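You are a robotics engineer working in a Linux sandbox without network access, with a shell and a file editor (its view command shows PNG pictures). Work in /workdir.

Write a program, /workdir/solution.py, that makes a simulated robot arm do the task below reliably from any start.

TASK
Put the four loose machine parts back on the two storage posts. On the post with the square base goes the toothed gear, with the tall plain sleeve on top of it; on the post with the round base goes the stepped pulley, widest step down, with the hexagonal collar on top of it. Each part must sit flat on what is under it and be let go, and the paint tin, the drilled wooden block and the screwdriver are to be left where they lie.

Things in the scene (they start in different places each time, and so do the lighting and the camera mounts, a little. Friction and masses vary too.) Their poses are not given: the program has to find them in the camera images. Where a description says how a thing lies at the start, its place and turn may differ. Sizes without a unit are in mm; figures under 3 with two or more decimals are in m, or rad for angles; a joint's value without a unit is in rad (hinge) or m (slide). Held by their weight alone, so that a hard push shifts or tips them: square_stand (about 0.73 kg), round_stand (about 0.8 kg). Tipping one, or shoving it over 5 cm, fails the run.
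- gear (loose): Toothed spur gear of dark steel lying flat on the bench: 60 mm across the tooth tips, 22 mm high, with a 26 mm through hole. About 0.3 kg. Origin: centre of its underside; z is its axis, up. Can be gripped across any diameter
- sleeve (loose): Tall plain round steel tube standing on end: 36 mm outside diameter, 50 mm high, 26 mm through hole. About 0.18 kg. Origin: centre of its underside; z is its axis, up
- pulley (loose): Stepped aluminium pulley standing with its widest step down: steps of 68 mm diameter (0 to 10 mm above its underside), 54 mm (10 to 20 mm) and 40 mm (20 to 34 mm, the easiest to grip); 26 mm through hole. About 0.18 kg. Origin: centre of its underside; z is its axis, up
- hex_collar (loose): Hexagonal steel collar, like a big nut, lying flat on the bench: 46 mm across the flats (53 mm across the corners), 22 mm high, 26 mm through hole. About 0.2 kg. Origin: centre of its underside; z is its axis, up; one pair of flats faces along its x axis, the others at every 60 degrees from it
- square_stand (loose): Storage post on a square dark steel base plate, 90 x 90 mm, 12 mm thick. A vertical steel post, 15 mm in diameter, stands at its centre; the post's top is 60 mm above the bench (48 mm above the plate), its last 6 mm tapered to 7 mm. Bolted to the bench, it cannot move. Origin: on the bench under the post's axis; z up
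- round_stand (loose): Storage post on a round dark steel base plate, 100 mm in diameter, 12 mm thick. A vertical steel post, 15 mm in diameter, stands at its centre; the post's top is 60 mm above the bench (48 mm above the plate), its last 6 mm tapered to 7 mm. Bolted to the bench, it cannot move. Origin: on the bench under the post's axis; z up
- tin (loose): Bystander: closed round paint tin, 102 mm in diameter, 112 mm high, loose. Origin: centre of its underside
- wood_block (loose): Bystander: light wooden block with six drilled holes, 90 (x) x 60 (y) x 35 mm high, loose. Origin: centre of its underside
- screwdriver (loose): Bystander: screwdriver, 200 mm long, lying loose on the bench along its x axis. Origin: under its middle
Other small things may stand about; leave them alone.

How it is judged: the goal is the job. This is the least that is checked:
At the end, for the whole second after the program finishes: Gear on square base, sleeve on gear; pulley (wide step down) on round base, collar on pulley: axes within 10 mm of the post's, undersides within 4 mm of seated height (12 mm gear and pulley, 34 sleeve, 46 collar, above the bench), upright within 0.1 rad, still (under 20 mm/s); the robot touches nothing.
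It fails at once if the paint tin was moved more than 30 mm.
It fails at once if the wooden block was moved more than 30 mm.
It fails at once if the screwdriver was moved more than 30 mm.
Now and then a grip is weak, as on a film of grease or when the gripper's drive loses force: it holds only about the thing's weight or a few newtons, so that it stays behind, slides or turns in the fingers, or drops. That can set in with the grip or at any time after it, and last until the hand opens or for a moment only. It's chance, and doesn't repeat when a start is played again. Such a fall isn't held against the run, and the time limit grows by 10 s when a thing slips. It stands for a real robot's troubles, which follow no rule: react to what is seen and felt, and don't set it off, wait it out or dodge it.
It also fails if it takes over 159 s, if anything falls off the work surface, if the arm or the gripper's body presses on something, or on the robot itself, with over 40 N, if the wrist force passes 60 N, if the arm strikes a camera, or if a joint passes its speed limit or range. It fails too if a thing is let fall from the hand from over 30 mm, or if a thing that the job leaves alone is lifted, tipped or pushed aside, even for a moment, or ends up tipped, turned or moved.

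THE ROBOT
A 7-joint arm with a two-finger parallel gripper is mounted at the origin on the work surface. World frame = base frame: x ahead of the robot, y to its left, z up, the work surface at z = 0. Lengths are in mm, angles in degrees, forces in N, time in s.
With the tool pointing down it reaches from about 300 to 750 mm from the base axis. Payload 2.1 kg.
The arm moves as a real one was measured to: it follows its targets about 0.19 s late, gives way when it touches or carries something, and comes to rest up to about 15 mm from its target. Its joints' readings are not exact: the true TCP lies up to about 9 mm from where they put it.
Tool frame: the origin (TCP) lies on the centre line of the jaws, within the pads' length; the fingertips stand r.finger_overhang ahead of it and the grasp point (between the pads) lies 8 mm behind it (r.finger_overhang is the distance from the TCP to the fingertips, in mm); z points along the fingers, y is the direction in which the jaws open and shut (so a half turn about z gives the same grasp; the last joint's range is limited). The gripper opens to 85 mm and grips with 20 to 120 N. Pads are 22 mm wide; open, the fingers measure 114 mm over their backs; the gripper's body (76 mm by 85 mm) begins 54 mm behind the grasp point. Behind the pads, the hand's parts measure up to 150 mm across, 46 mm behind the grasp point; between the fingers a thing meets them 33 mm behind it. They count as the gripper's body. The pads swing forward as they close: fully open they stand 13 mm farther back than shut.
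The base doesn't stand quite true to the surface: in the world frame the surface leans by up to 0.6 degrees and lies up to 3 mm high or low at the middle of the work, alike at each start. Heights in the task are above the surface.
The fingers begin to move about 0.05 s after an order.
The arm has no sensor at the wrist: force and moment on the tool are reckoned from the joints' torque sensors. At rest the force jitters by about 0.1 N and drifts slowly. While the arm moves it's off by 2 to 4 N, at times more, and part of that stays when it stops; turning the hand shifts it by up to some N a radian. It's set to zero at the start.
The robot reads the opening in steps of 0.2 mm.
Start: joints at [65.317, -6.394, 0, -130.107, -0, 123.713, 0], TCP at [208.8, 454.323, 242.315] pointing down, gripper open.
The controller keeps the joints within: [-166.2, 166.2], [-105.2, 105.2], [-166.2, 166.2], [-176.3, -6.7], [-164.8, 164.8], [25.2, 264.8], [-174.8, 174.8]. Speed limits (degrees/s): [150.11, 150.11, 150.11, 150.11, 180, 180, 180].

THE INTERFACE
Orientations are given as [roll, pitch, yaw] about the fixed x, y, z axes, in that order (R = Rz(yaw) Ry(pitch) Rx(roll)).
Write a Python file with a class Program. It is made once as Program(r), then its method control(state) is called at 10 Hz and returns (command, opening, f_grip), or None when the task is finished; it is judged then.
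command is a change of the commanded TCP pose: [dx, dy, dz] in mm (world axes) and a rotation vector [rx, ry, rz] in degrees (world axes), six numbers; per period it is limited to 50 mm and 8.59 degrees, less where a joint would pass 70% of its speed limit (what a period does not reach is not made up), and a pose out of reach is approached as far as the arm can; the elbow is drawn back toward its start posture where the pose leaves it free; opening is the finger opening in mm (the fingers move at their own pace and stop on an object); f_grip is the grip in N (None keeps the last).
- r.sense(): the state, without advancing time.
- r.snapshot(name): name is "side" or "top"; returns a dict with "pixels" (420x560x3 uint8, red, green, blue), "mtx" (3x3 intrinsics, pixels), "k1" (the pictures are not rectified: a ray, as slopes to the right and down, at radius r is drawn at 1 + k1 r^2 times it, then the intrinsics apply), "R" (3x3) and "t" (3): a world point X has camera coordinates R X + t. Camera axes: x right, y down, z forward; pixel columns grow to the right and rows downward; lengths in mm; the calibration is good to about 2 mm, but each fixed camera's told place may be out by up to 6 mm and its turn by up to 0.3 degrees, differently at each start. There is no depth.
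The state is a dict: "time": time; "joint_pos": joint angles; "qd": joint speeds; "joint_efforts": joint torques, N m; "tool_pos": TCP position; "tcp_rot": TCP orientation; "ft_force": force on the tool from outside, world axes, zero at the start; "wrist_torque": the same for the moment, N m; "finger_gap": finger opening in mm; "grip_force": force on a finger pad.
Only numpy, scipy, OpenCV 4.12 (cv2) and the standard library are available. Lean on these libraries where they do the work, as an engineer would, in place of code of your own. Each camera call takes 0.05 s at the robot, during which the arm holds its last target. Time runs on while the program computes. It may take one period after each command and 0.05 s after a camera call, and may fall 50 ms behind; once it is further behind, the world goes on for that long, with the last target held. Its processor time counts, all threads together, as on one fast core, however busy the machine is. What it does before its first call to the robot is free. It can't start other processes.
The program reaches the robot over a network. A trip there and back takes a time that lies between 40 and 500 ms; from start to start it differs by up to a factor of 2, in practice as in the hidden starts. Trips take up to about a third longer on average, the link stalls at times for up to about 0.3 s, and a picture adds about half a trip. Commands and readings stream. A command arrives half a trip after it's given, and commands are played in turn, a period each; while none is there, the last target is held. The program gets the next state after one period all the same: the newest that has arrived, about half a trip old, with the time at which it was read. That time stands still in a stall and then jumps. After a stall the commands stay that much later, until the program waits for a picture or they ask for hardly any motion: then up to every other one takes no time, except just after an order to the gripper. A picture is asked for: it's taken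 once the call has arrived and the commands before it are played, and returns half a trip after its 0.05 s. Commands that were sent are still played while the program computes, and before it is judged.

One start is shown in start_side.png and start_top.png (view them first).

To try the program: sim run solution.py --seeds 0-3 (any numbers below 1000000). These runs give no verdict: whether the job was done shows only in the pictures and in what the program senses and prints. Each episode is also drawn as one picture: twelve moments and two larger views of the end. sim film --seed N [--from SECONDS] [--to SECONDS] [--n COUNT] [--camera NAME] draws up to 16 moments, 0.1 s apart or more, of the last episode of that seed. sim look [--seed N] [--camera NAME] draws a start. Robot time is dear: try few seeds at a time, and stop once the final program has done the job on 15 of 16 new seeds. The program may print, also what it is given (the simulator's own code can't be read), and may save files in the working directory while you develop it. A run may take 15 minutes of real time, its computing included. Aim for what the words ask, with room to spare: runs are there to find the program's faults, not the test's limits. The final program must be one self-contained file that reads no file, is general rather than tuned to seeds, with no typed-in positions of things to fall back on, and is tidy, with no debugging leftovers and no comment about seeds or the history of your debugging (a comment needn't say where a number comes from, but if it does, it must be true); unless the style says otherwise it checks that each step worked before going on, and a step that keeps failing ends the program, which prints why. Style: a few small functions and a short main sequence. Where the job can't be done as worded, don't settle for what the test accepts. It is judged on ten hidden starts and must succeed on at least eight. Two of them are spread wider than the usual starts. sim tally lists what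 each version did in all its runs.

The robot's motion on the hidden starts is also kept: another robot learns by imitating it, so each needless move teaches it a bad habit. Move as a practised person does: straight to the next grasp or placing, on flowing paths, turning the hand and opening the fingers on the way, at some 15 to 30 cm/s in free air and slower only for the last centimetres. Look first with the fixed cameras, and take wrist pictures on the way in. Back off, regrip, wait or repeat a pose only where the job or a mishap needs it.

View /workdir/start_side.png

View /workdir/start_top.png

```bash
cd /workdir; ls -la; sim --help; nproc; python3 -c "import sys,cv2,scipy,numpy;print(sys.version,cv2.__version__,scipy.__version__,numpy.__version__)"; pip list 2>/dev/null
```

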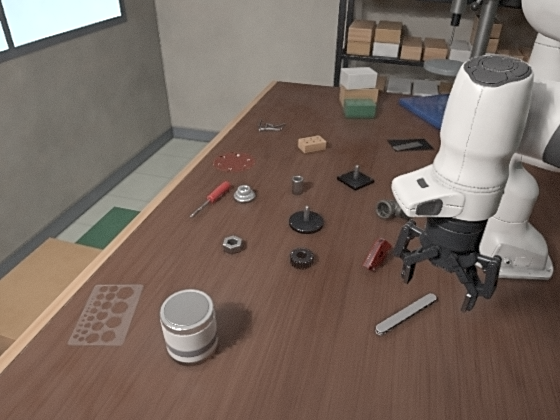

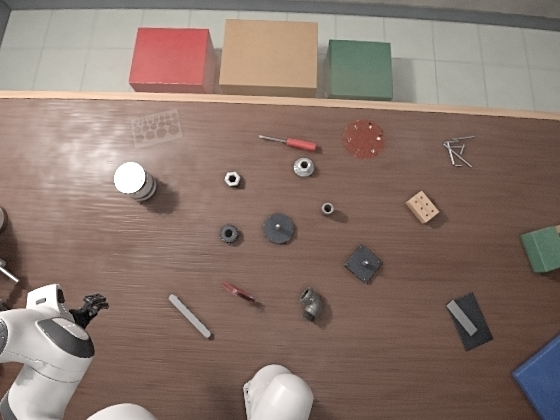

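```text
total 640
drwxr-xr-x  3 agent agent   4096 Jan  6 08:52 .
drwxr-xr-x 23 root  root    4096 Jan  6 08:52 ..
drwxr-xr-x  2 agent agent   4096 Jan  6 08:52 pics
-rw-r--r--  1 agent agent 334281 Jan  1  1970 start_side.png
-rw-r--r--  1 agent agent 303414 Jan  1  1970 start_top.png
usage: sim [-h] {run,look,film,tally} ...

positional arguments:
  {run,look,film,tally}

options:
  -h, --help            show this help message and exit
4
3.13.15 (main, Aug  5 2026, 12:25:43) [GCC 15.3.0] 4.12.0 1.16.1 2.3.5
```

```bash
cd /workdir; for c in run look film tally; do sim $c --help; done; ls -la pics; which python3 sim; python3 -c "import matplotlib" ; python3 -c "import PIL; print(PIL.__version__)"
```

```bash
cd /workdir; python3 -c "
import cv2
a=cv2.imread('start_top.png')[110:330,190:450];b=cv2.imread('start_side.png')[110:330,180:440]
cv2.imwrite('/tmp/z.png',cv2.resize(cv2.hconcat([a,b]),None,fx=3.6,fy=3.6,interpolation=cv2.INTER_CUBIC))"
```

View /tmp/z.png

```text
usage: sim run [-h] [--seeds SEEDS] [--film] program

positional arguments:
  program

options:
  -h, --help     show this help message and exit
  --seeds SEEDS
  --film
usage: sim look [-h] [--seed SEED] [--camera CAMERA]

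options:
  -h, --help       show this help message and exit
  --seed SEED
  --camera CAMERA
usage: sim film [-h] [--seed SEED] [--from START] [--to STOP] [--n N]
                [--camera CAMERA]

options:
  -h, --help       show this help message and exit
  --seed SEED
  --from START
  --to STOP
  --n N
  --camera CAMERA
usage: sim tally [-h] [program]

positional arguments:
  program

options:
  -h, --help  show this help message and exit
total 8
drwxr-xr-x 2 agent agent 4096 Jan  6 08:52 .
drwxr-xr-x 3 agent agent 4096 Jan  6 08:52 ..
/bin/python3
/bin/sim
12.3.0
Traceback (most recent call last):
  File "<string>", line 1, in <module>
    import matplotlib
ModuleNotFoundError: No module named 'matplotlib'
```

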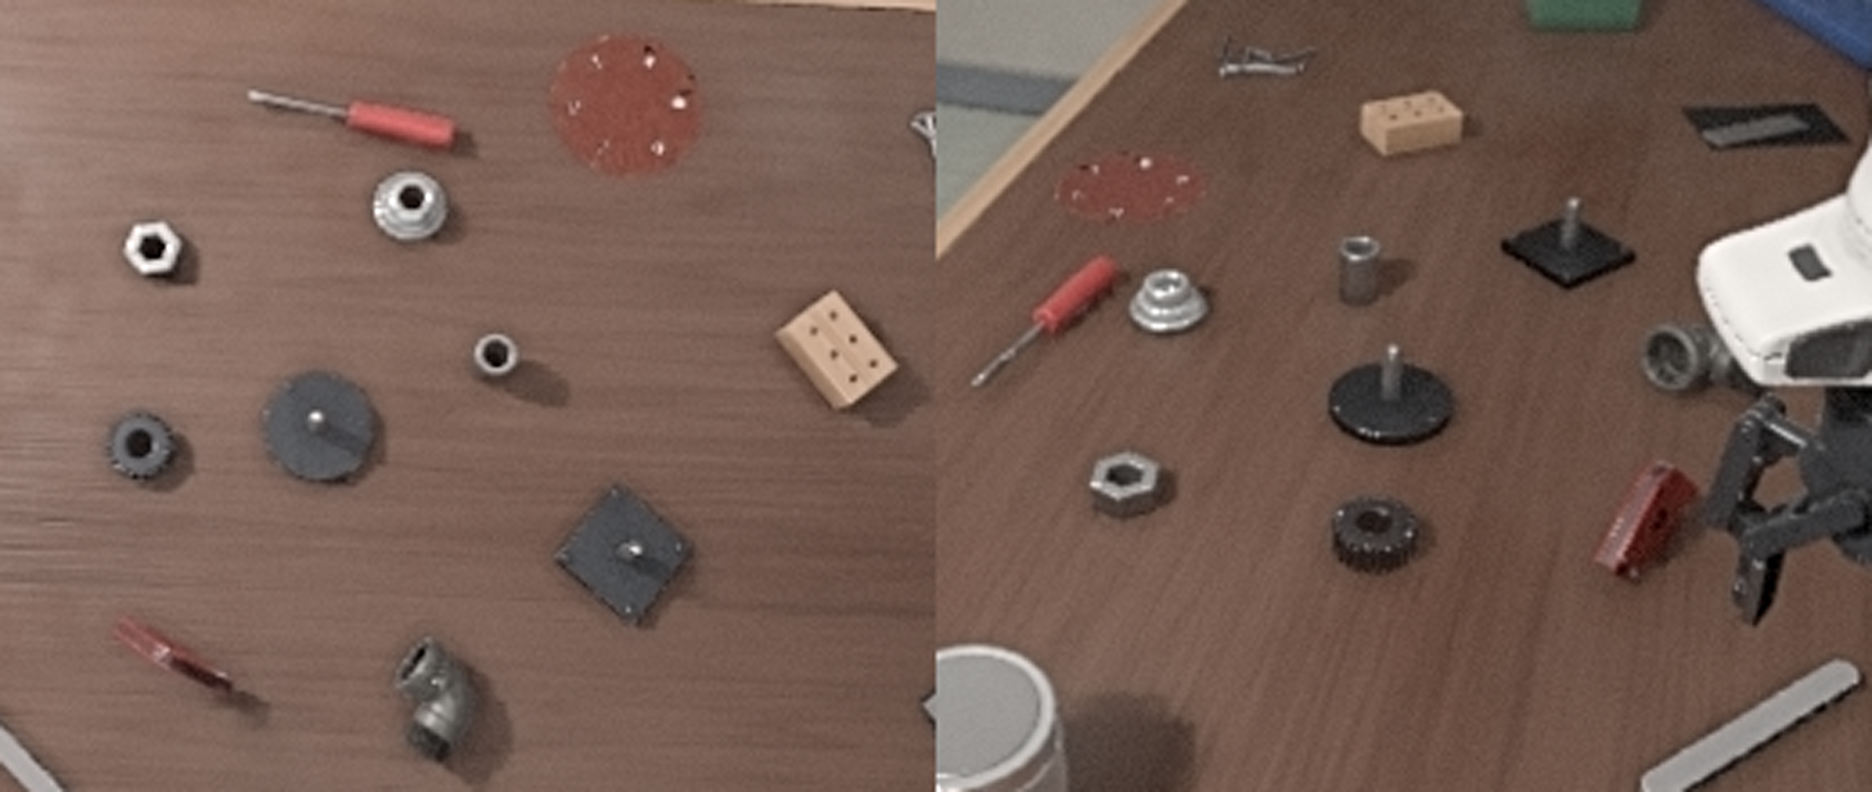

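```bash
cd /workdir; time sim look --seed 1; time sim look --seed 2 --camera top; ls -la pics
```

```text
picture: /workdir/pics/look_1.png
picture: /workdir/pics/look_2.png
total 644
drwxr-xr-x 2 agent agent   4096 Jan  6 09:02 .
drwxr-xr-x 3 agent agent   4096 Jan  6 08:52 ..
-rw-r--r-- 1 agent agent 338036 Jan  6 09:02 look_1.png
-rw-r--r-- 1 agent agent 309518 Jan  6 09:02 look_2.png

real	0m5.667s
user	0m0.025s
sys	0m0.012s

real	0m5.621s
user	0m0.028s
sys	0m0.008s
```

```bash
cd /workdir; mkdir -p data; cat > probe.py <<'E'
import numpy as np, pickle, os, time
class Program:
    def __init__(s, r):
        s.r=r
        print([a for a in dir(r) if not a.startswith('_')], r.finger_overhang)
    def control(s, st):
        d={n:s.r.snapshot(n) for n in ('top','side')}
        d['state']=st
        k=len(os.listdir('/workdir/data'))
        pickle.dump(d,open(f'/workdir/data/s{k:03d}.pkl','wb'))
        print(k,st, s.r.sense()['time'])
        for n in ('top','side'):
            c=d[n]; print(n,c['mtx'],c['k1'],-np.array(c['R']).T@c['t'],c['R'])
        return None
E
time sim run probe.py --seeds 0-1; ls data pics
```

```text
seed 0: ran (2.04 s)
  peaks (forces smoothed over 0.04 s; joint_speed as a share of its limit): {'wrist_N': 0.06, 'joint_speed': 0.0}
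  printed:
    ['PlanningError', 'finger_overhang', 'sense', 'snapshot'] 11.0
    1 {'time': 0.0, 'joint_pos': array([ 6.53169372e+01, -6.27435791e+00,  4.75598533e-04, -1.30126815e+02,
            4.32556771e-06,  1.23721915e+02,  4.74907797e-04]), 'qd': array([-0.20851319, -0.06815638, -0.15600652,  0.01726866,  0.09630216,
            0.32443631,  0.00601185]), 'joint_efforts': array([ 2.23884272e-03, -2.71545946e+01, -4.80602929e-02,  2.30848552e+01,
            6.59546864e-01,  2.44886954e+00,  8.00501368e-02]), 'tool_pos': array([208.67687694, 454.059282  , 241.12832801]), 'tcp_rot': array([1.79999951e+02, 1.30541486e-01, 6.53169326e+01]), 'ft_force': array([0., 0., 0.]), 'wrist_torque': array([-0.00224233, -0.00145042, -0.00337282]), 'grip_force': 0.0, 'finger_gap': 85.491} 0.6417
    top [[348.80664469   0.         281.96784726]
     [  0.         348.80664469 207.71816776]
     [  0.           0.           1.        ]] -0.06094598709838899 [ 325.14936548   -7.08793577 1151.78990661] [[-0.02502267 -0.99965659 -0.00778201]
     [-0.97557008  0.02611783 -0.21813042]
     [ 0.21825876  0.00213369 -0.9758886 ]]
    side [[412.45600426   0.         281.38949678]
     [  0.         412.45600426 204.62365205]
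     [  0.           0.           1.        ]] -0.06382552179049841 [329.11414058 917.62950669 670.92571552] [[-0.96399419 -0.26571224  0.01059261]
     [-0.15625979  0.53377438 -0.83106425]
     [ 0.21516988 -0.80279631 -0.55607554]]
seed 1: ran (1.73 s)
  peaks (forces smoothed over 0.04 s; joint_speed as a share of its limit): {'wrist_N': 0.06, 'joint_speed': 0.0}
  printed:
    ['PlanningError', 'finger_overhang', 'sense', 'snapshot'] 11.0
    0 {'time': 0.0, 'joint_pos': array([ 6.53172415e+01, -6.27407907e+00,  5.12884823e-05, -1.30127118e+02,
            9.02737483e-05,  1.23722720e+02, -1.26473606e-04]), 'qd': array([-0.17896562,  0.00688387,  0.22949893,  0.19207065,  0.121666  ,
            0.17106135,  0.06390093]), 'joint_efforts': array([ 9.36907230e-03, -2.71015389e+01, -2.25544934e-02,  2.31480121e+01,
            7.06808190e-01,  2.46924663e+00,  7.92194275e-02]), 'tool_pos': array([208.67798043, 454.06003617, 241.12473306]), 'tcp_rot': array([-1.79999930e+02,  1.30318403e-01,  6.53173688e+01]), 'ft_force': array([0., 0., 0.]), 'wrist_torque': array([ 0.00332833, -0.00761508,  0.002253  ]), 'grip_force': 0.0, 'finger_gap': 85.491} 0.3583
    top [[348.80664469   0.         281.96784726]
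     [  0.         348.80664469 207.71816776]
     [  0.           0.           1.        ]] -0.06094598709838899 [ 307.5475746     3.37097853 1172.82620666] [[-0.03947423 -0.99910344 -0.0153005 ]
     [-0.97333885  0.0419098  -0.22551066]
     [ 0.22594971  0.00599071 -0.97412055]]
    side [[412.45600426   0.         281.38949678]
     [  0.         412.45600426 204.62365205]
     [  0.           0.           1.        ]] -0.06382552179049841 [328.61506252 931.88036884 685.41909012] [[-0.97073135 -0.23896154 -0.02404227]
     [-0.11527993  0.55142778 -0.82621907]
     [ 0.21069216 -0.79926516 -0.5628357 ]]
2 run
data:
s000.pkl
s001.pkl

pics:
look_1.png
look_2.png

real	0m8.956s
user	0m0.044s
sys	0m0.016s
```

```bash
cd /workdir; cat > probe.py <<'E'
import numpy as np, pickle, os, zlib
class Program:
    def __init__(s, r):
        s.r=r
    def control(s, st):
        d={n:s.r.snapshot(n) for n in ('top','side')}
        k='%08x'%zlib.crc32(np.array(d['top']['t']).tobytes())
        pickle.dump(d,open(f'/workdir/data/{k}.pkl','wb'))
        print('KEY',k, s.r.sense()['time'])
        return None
E
mv data/s000.pkl data/seed1.pkl; mv data/s001.pkl data/seed0.pkl
sim run probe.py --seeds 2-23 > probe.log; python3 - <<'E'
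import re,os
t=open('/workdir/probe.log').read()
for s,k,tt in re.findall(r'seed (\d+):.*?KEY (\w+) ([\d.]+)',t,flags=re.S):
    os.rename(f'/workdir/data/{k}.pkl',f'/workdir/data/seed{s}.pkl'); print(s,tt,end='; ')
import pickle,cv2,numpy as np
for n in ('top','side'):
  for j in range(2):
    ims=[pickle.load(open(f'/workdir/data/seed{s}.pkl','rb'))[n]['pixels'][:,:,::-1] for s in range(12*j,12*j+12)]
    cv2.imwrite(f'/tmp/{n}{j}.png',np.vstack([np.hstack(ims[i:i+4]) for i in range(0,12,4)]))
E
```

View /tmp/top0.png

View /tmp/side0.png

View /tmp/top1.png

View /tmp/side1.png

```text
2 0.575; 3 0.3583; 4 0.55; 5 0.8333; 6 0.4333; 7 0.6083; 8 0.7167; 9 0.5167; 10 0.6083; 11 0.5333; 12 0.65; 13 0.3583; 14 0.4667; 15 0.5417; 16 0.6167; 17 0.4417; 18 0.4833; 19 0.4917; 20 0.45; 21 0.6; 22 0.4417; 23 0.625;
```

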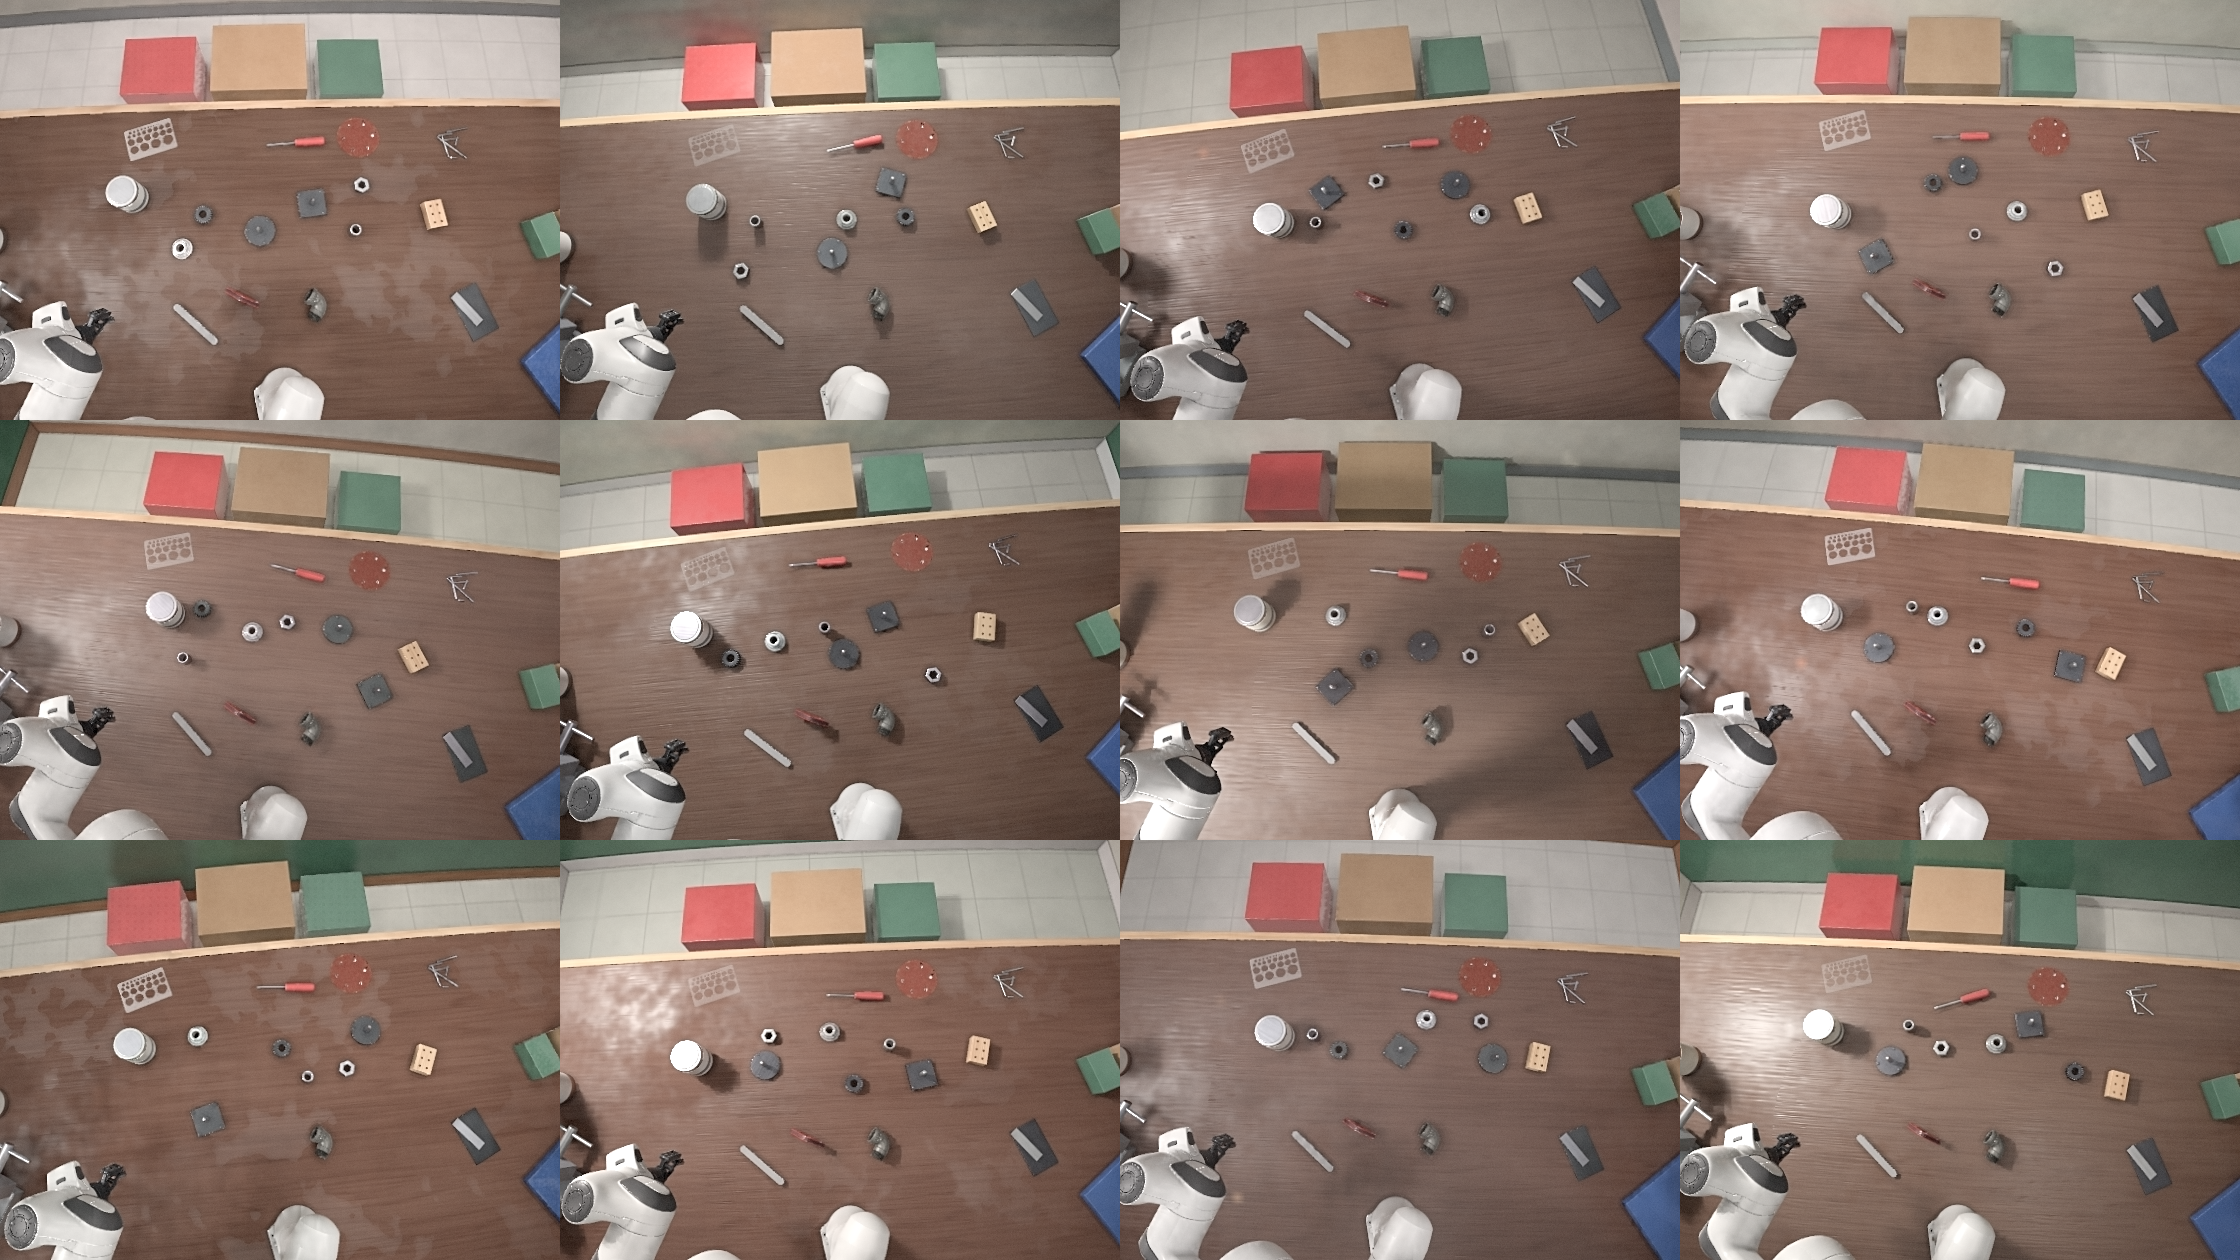

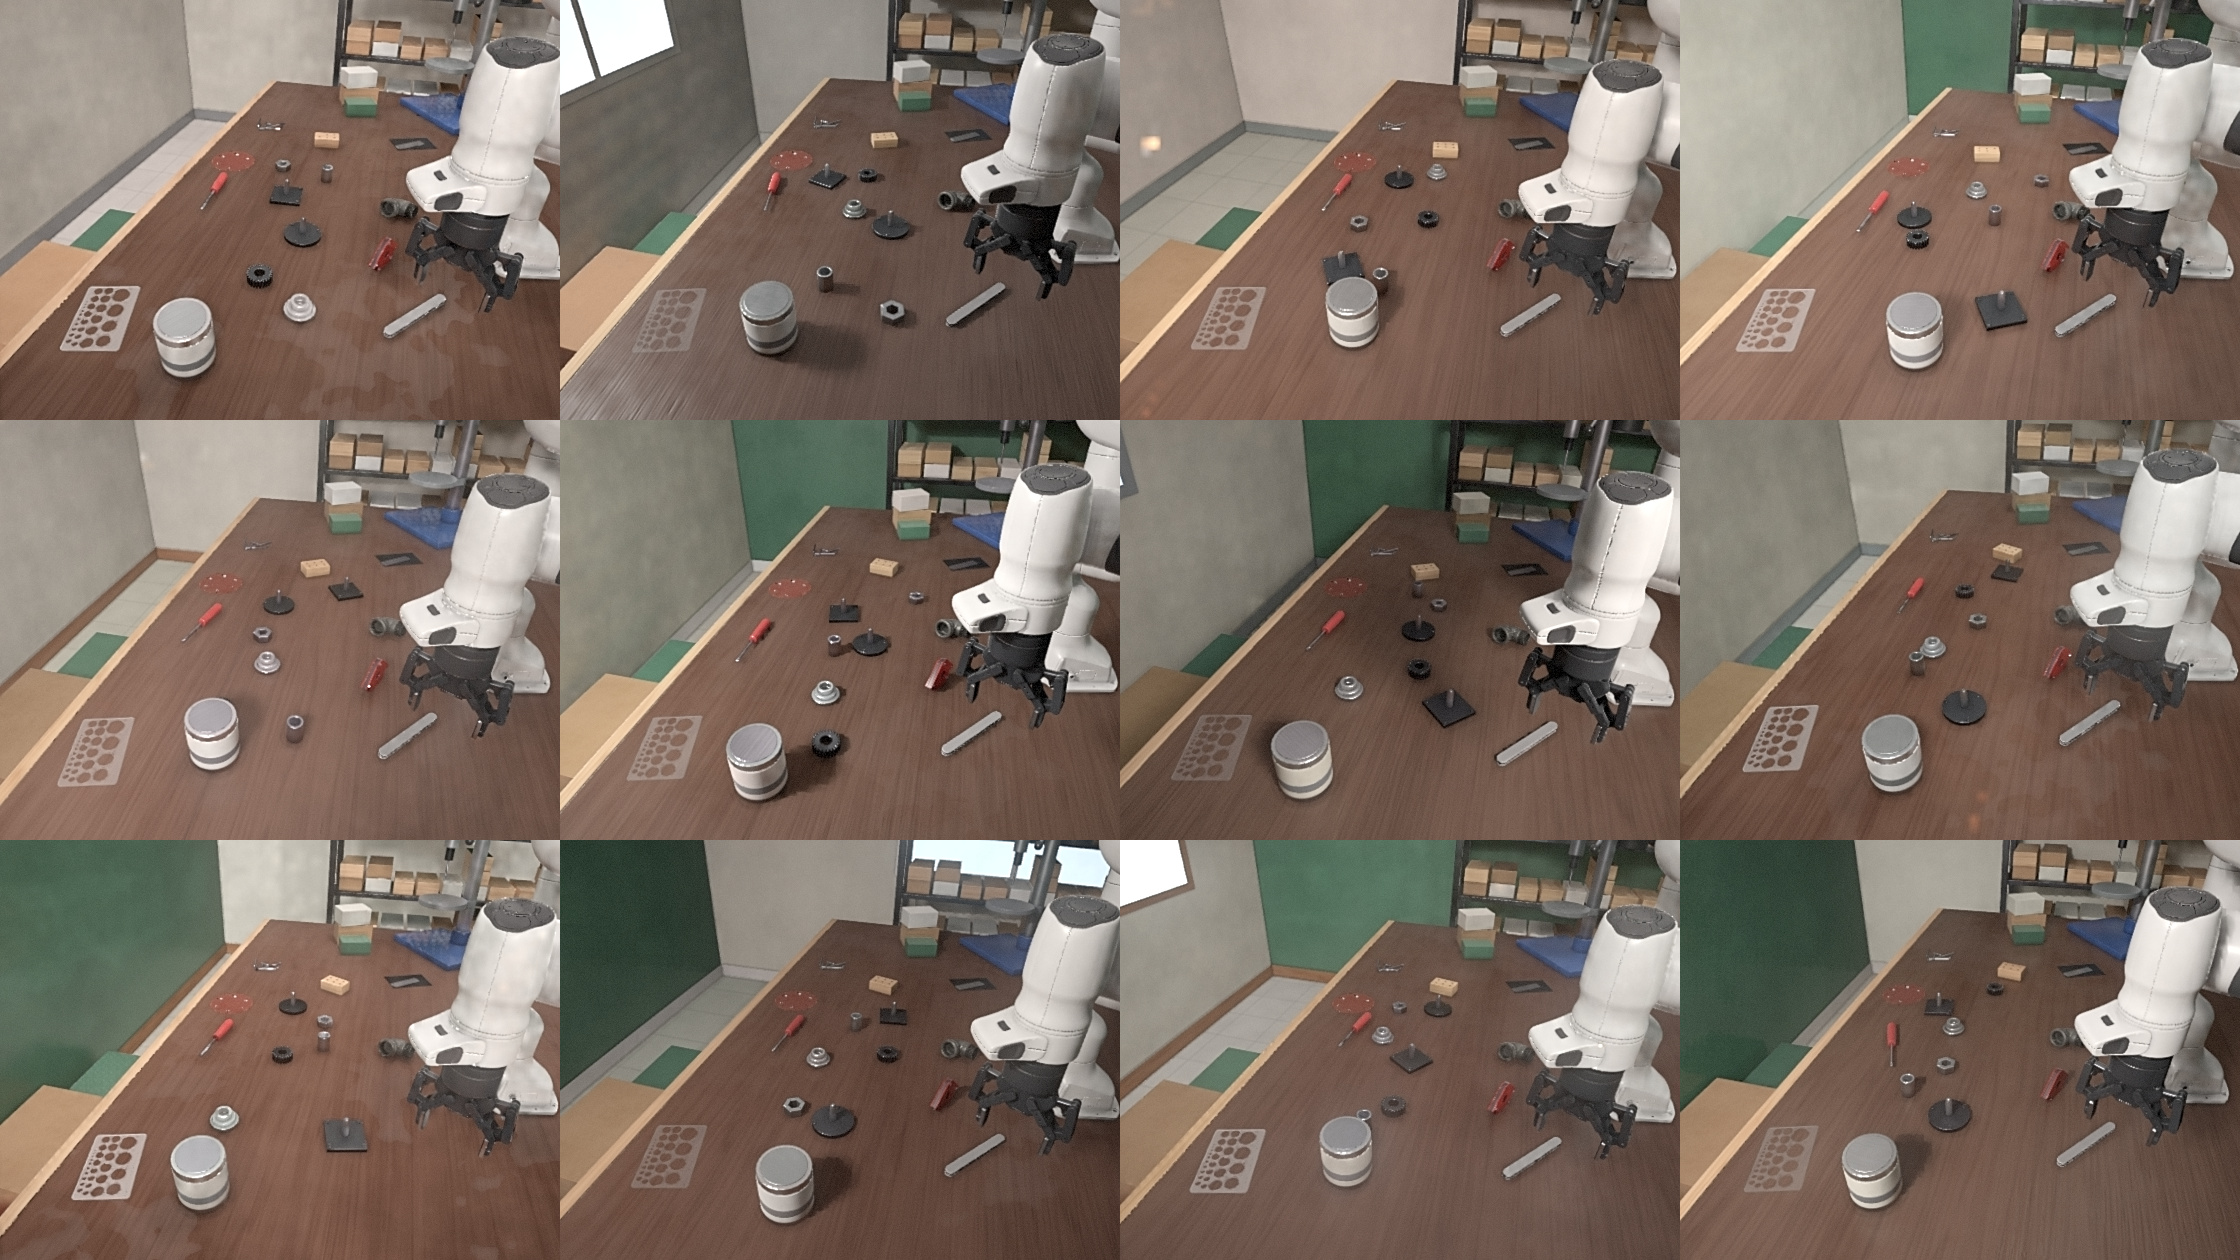

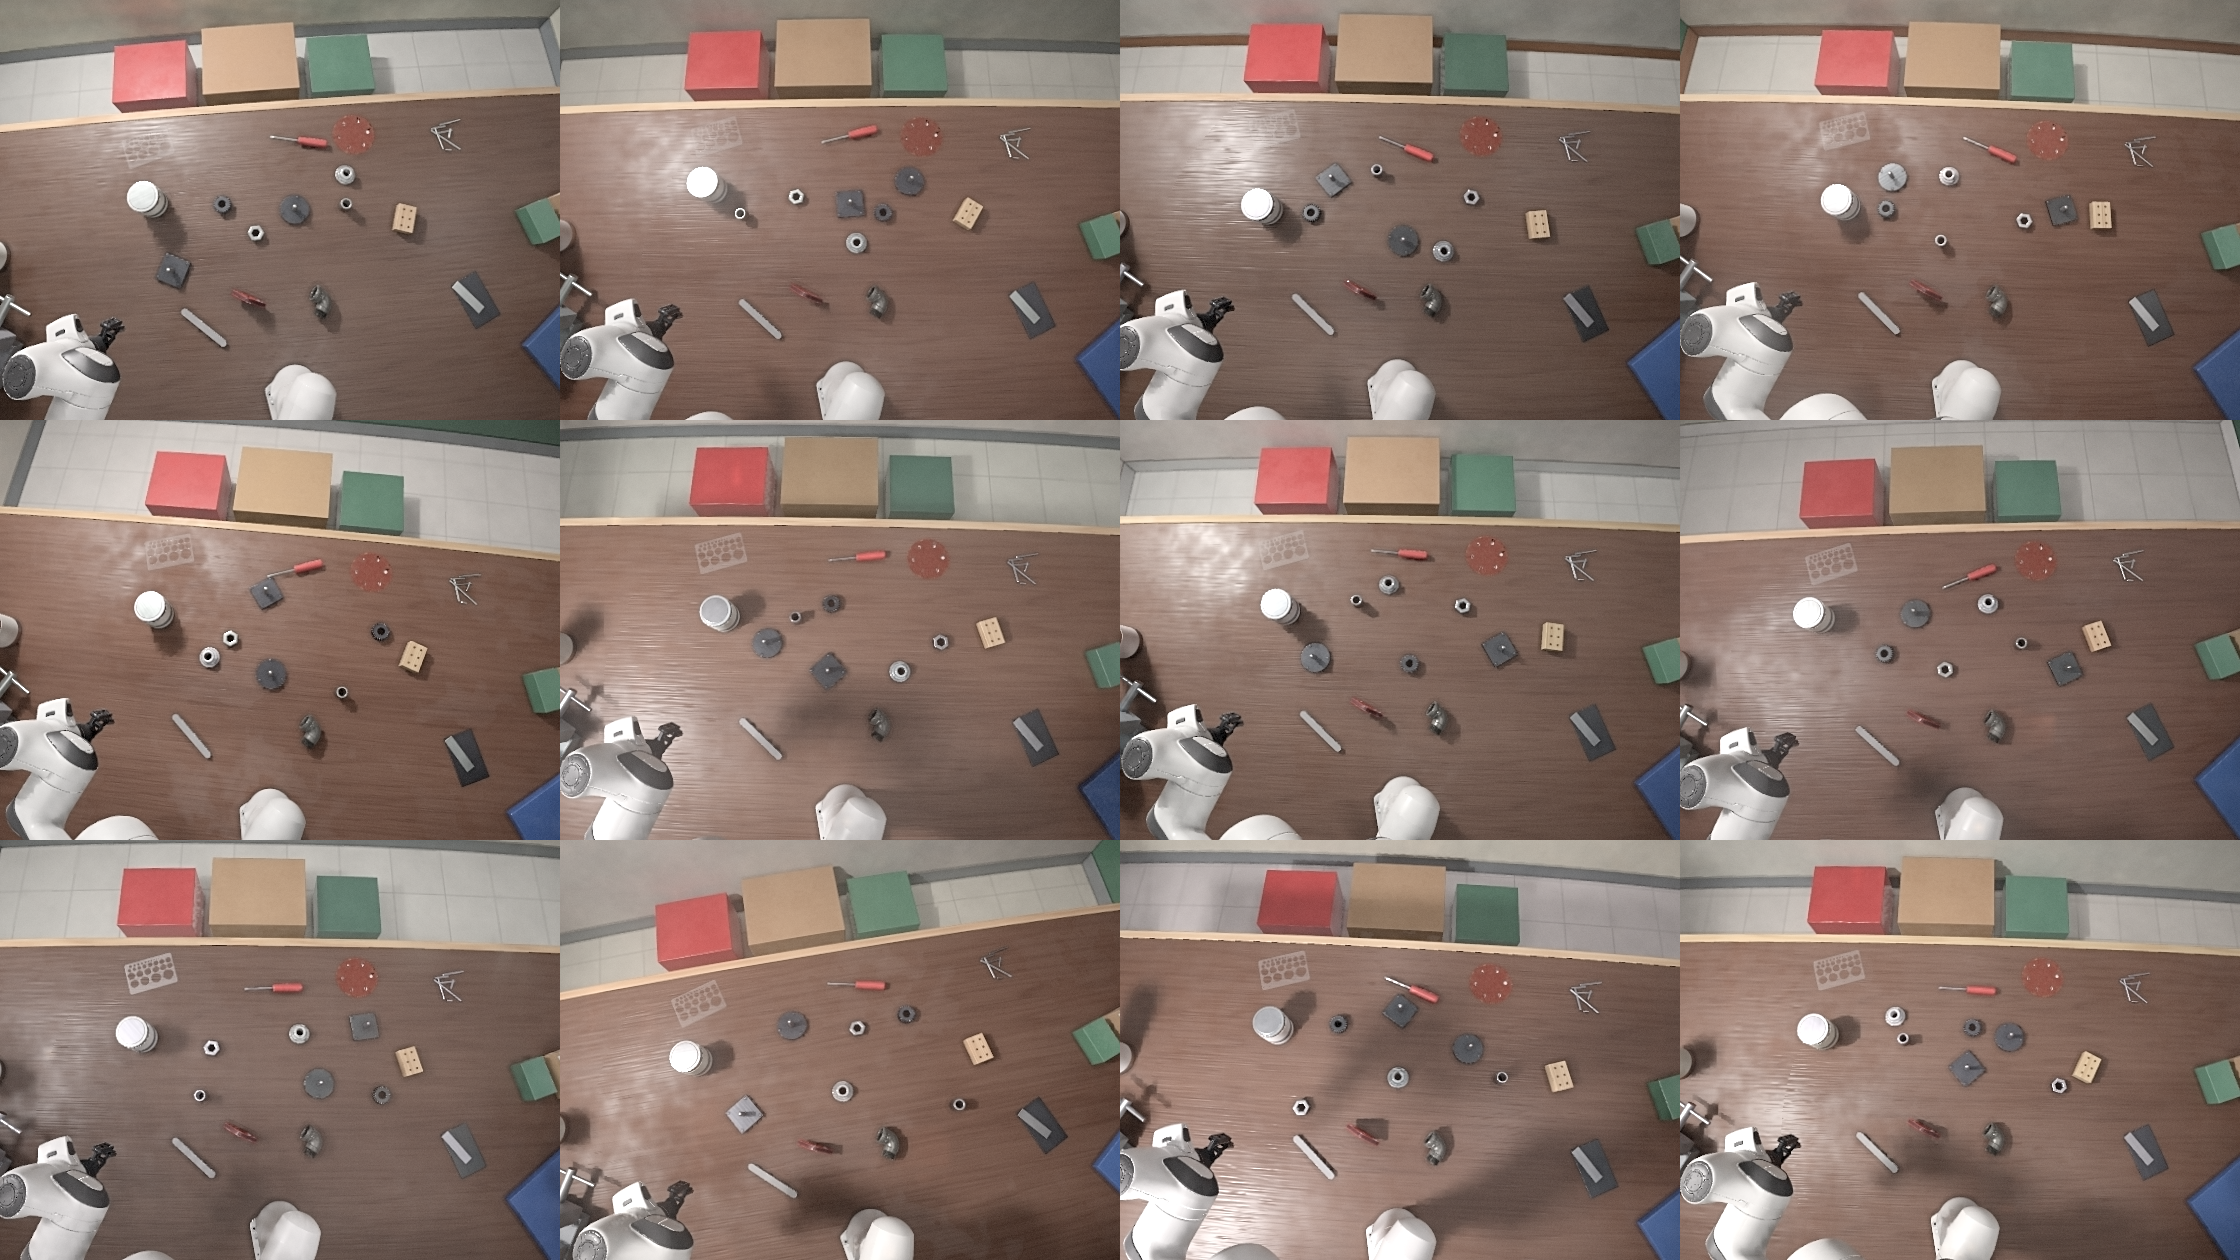

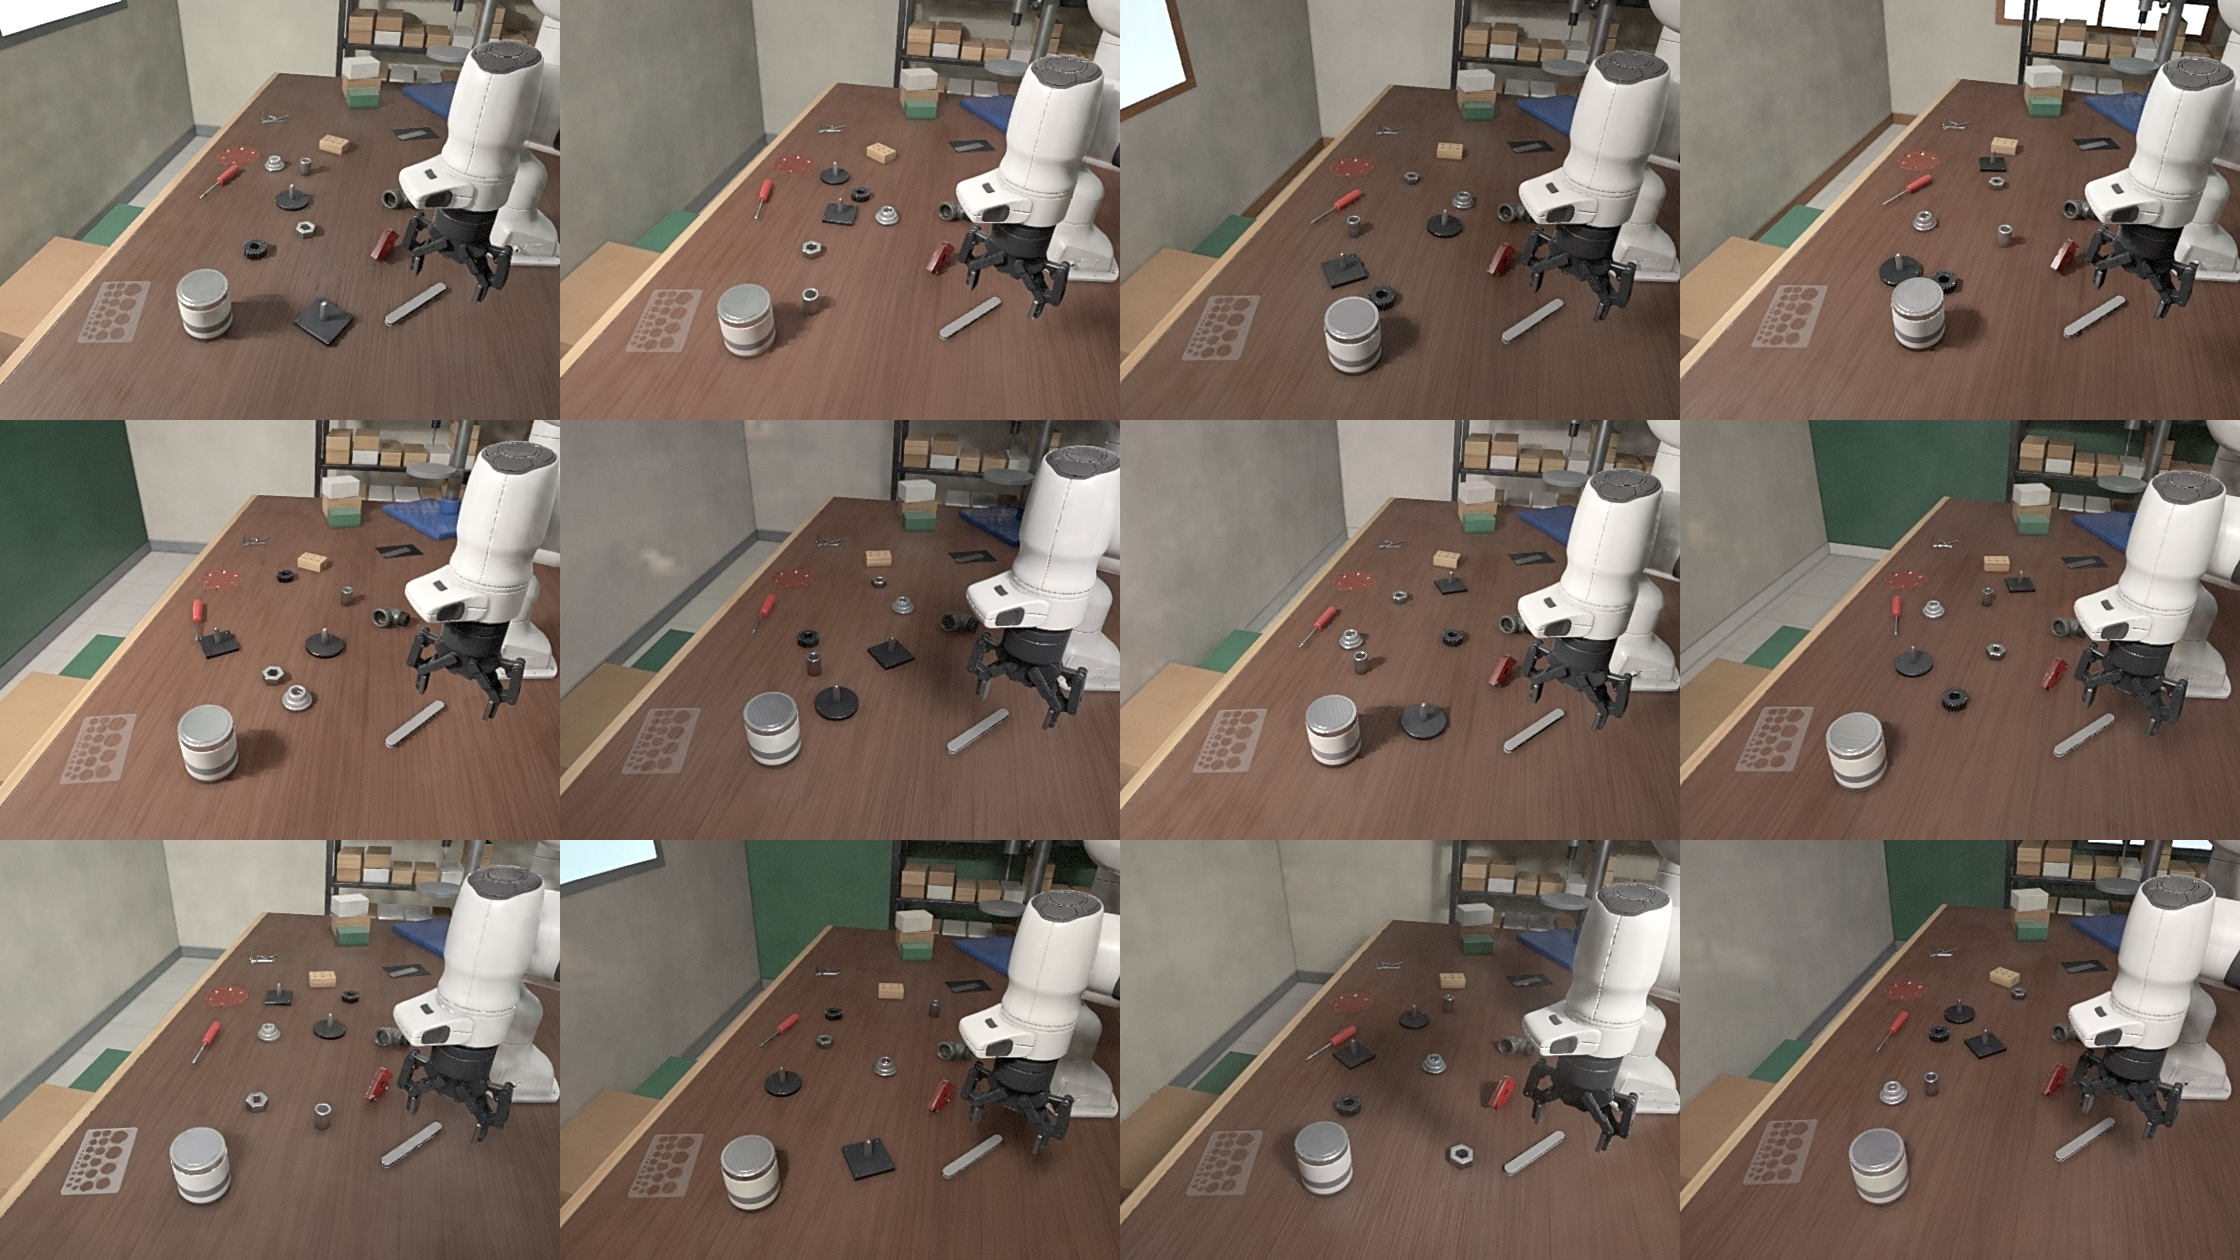

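```bash
cd /workdir; mkdir -p logs; cat > probe2.py <<'E'
import numpy as np, pickle, zlib
from scipy.spatial.transform import Rotation as Rot
class Program:
    def __init__(s, r):
        s.r=r; s.g=s.main(); s.log=[]; s.pics=[]
    def control(s, st):
        s.st=st
        out=next(s.g,None)
        if out is None:
            k='%08x'%zlib.crc32(np.array(s.pics[0]['top']['t']).tobytes())
            pickle.dump((s.log,s.pics),open(f'/workdir/logs/p2_{k}.pkl','wb')); print(k)
        else: s.log.append((st,s.p.copy(),s.yaw,s.o))
        return out
    def snap(s):
        d={n:s.r.snapshot(n) for n in ('top','side')}; d['st']=s.r.sense(); s.pics.append(d)
    def go(s,p,yaw,T):
        p0,y0=s.p.copy(),s.yaw; n=int(T*10)
        for i in range(1,n+1):
            u=i/n; u=u**3*(10-15*u+6*u*u)
            q=p0+u*(np.array(p)-p0); y=y0+u*(yaw-y0)
            c=[*(q-s.p),0,0,y-s.yaw]; s.p,s.yaw=q,y
            yield c,s.o,40
    def hold(s,T):
        for i in range(int(T*10)): yield [0]*6,s.o,40
    def main(s):
        s.p=np.array([208.8,454.323,242.315]); s.yaw=65.317; s.o=85
        s.snap()
        for p,yaw,T,o in [((420,230,170),90,2,85),((450,200,100),45,1.2,85),((450,200,100),0,1.2,60),((620,50,170),0,1.6,85),((620,50,100),-45,1.2,85),((520,-220,150),-90,2,40),((520,-220,100),-45,1.2,85),((400,0,110),90,2.5,85),((400,0,110),45,1,0)]:
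            s.o=o
            yield from s.go(p,yaw,T); yield from s.hold(1.2); s.snap()
        for d in ([1,0,0],[0,1,0],[0,0,1],[-1,0,0],[0,-1,0],[0,0,-1]):
            for i in range(16):
                s.p=s.p+np.array(d)*1.2
                yield [*(np.array(d)*1.2),0,0,0],s.o,40
        yield from s.hold(1)
E
time sim run probe2.py --seeds 0,5; ls pics logs
```

```bash
cd /workdir; python3 - <<'E'
import pickle,cv2,numpy as np
rows=[]
for s in (6,9,22,15):
    d=pickle.load(open(f'data/seed{s}.pkl','rb')); r=[]
    for n,(y,x) in (('top',(130,120)),('side',(140,160))):
        im=d[n]['pixels'][y:y+190,x:x+290].astype(np.float32)
        c=(im[...,0]-(im[...,1]+im[...,2])/2)/(im.mean(2)+8)
        r.append(np.clip(c*400+40,0,255).astype(np.uint8))
    rows.append(np.hstack(r))
im=np.vstack([np.hstack(rows[:2]),np.hstack(rows[2:])])
cv2.imwrite('/tmp/z.png',cv2.resize(im,None,fx=1.8,fy=1.8,interpolation=cv2.INTER_CUBIC))
E
```

View /tmp/z.png

```text
seed 0: ran (44.76 s)
  peaks (forces smoothed over 0.04 s; joint_speed as a share of its limit): {'wrist_N': 1.04, 'joint_speed': 0.42}
  printed:
    2f7a0ec1
seed 5: ran (45.06 s)
  peaks (forces smoothed over 0.04 s; joint_speed as a share of its limit): {'wrist_N': 0.86, 'joint_speed': 0.42}
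  printed:
    70041032
seed 0 drawn, picture: /workdir/pics/film_26_0.png
seed 5 drawn, picture: /workdir/pics/film_26_5.png
2 run
logs:
p2_2f7a0ec1.pkl
p2_70041032.pkl

pics:
film_26_0.png
film_26_5.png
look_1.png
look_2.png

real	1m16.617s
user	0m0.052s
sys	0m0.008s
```

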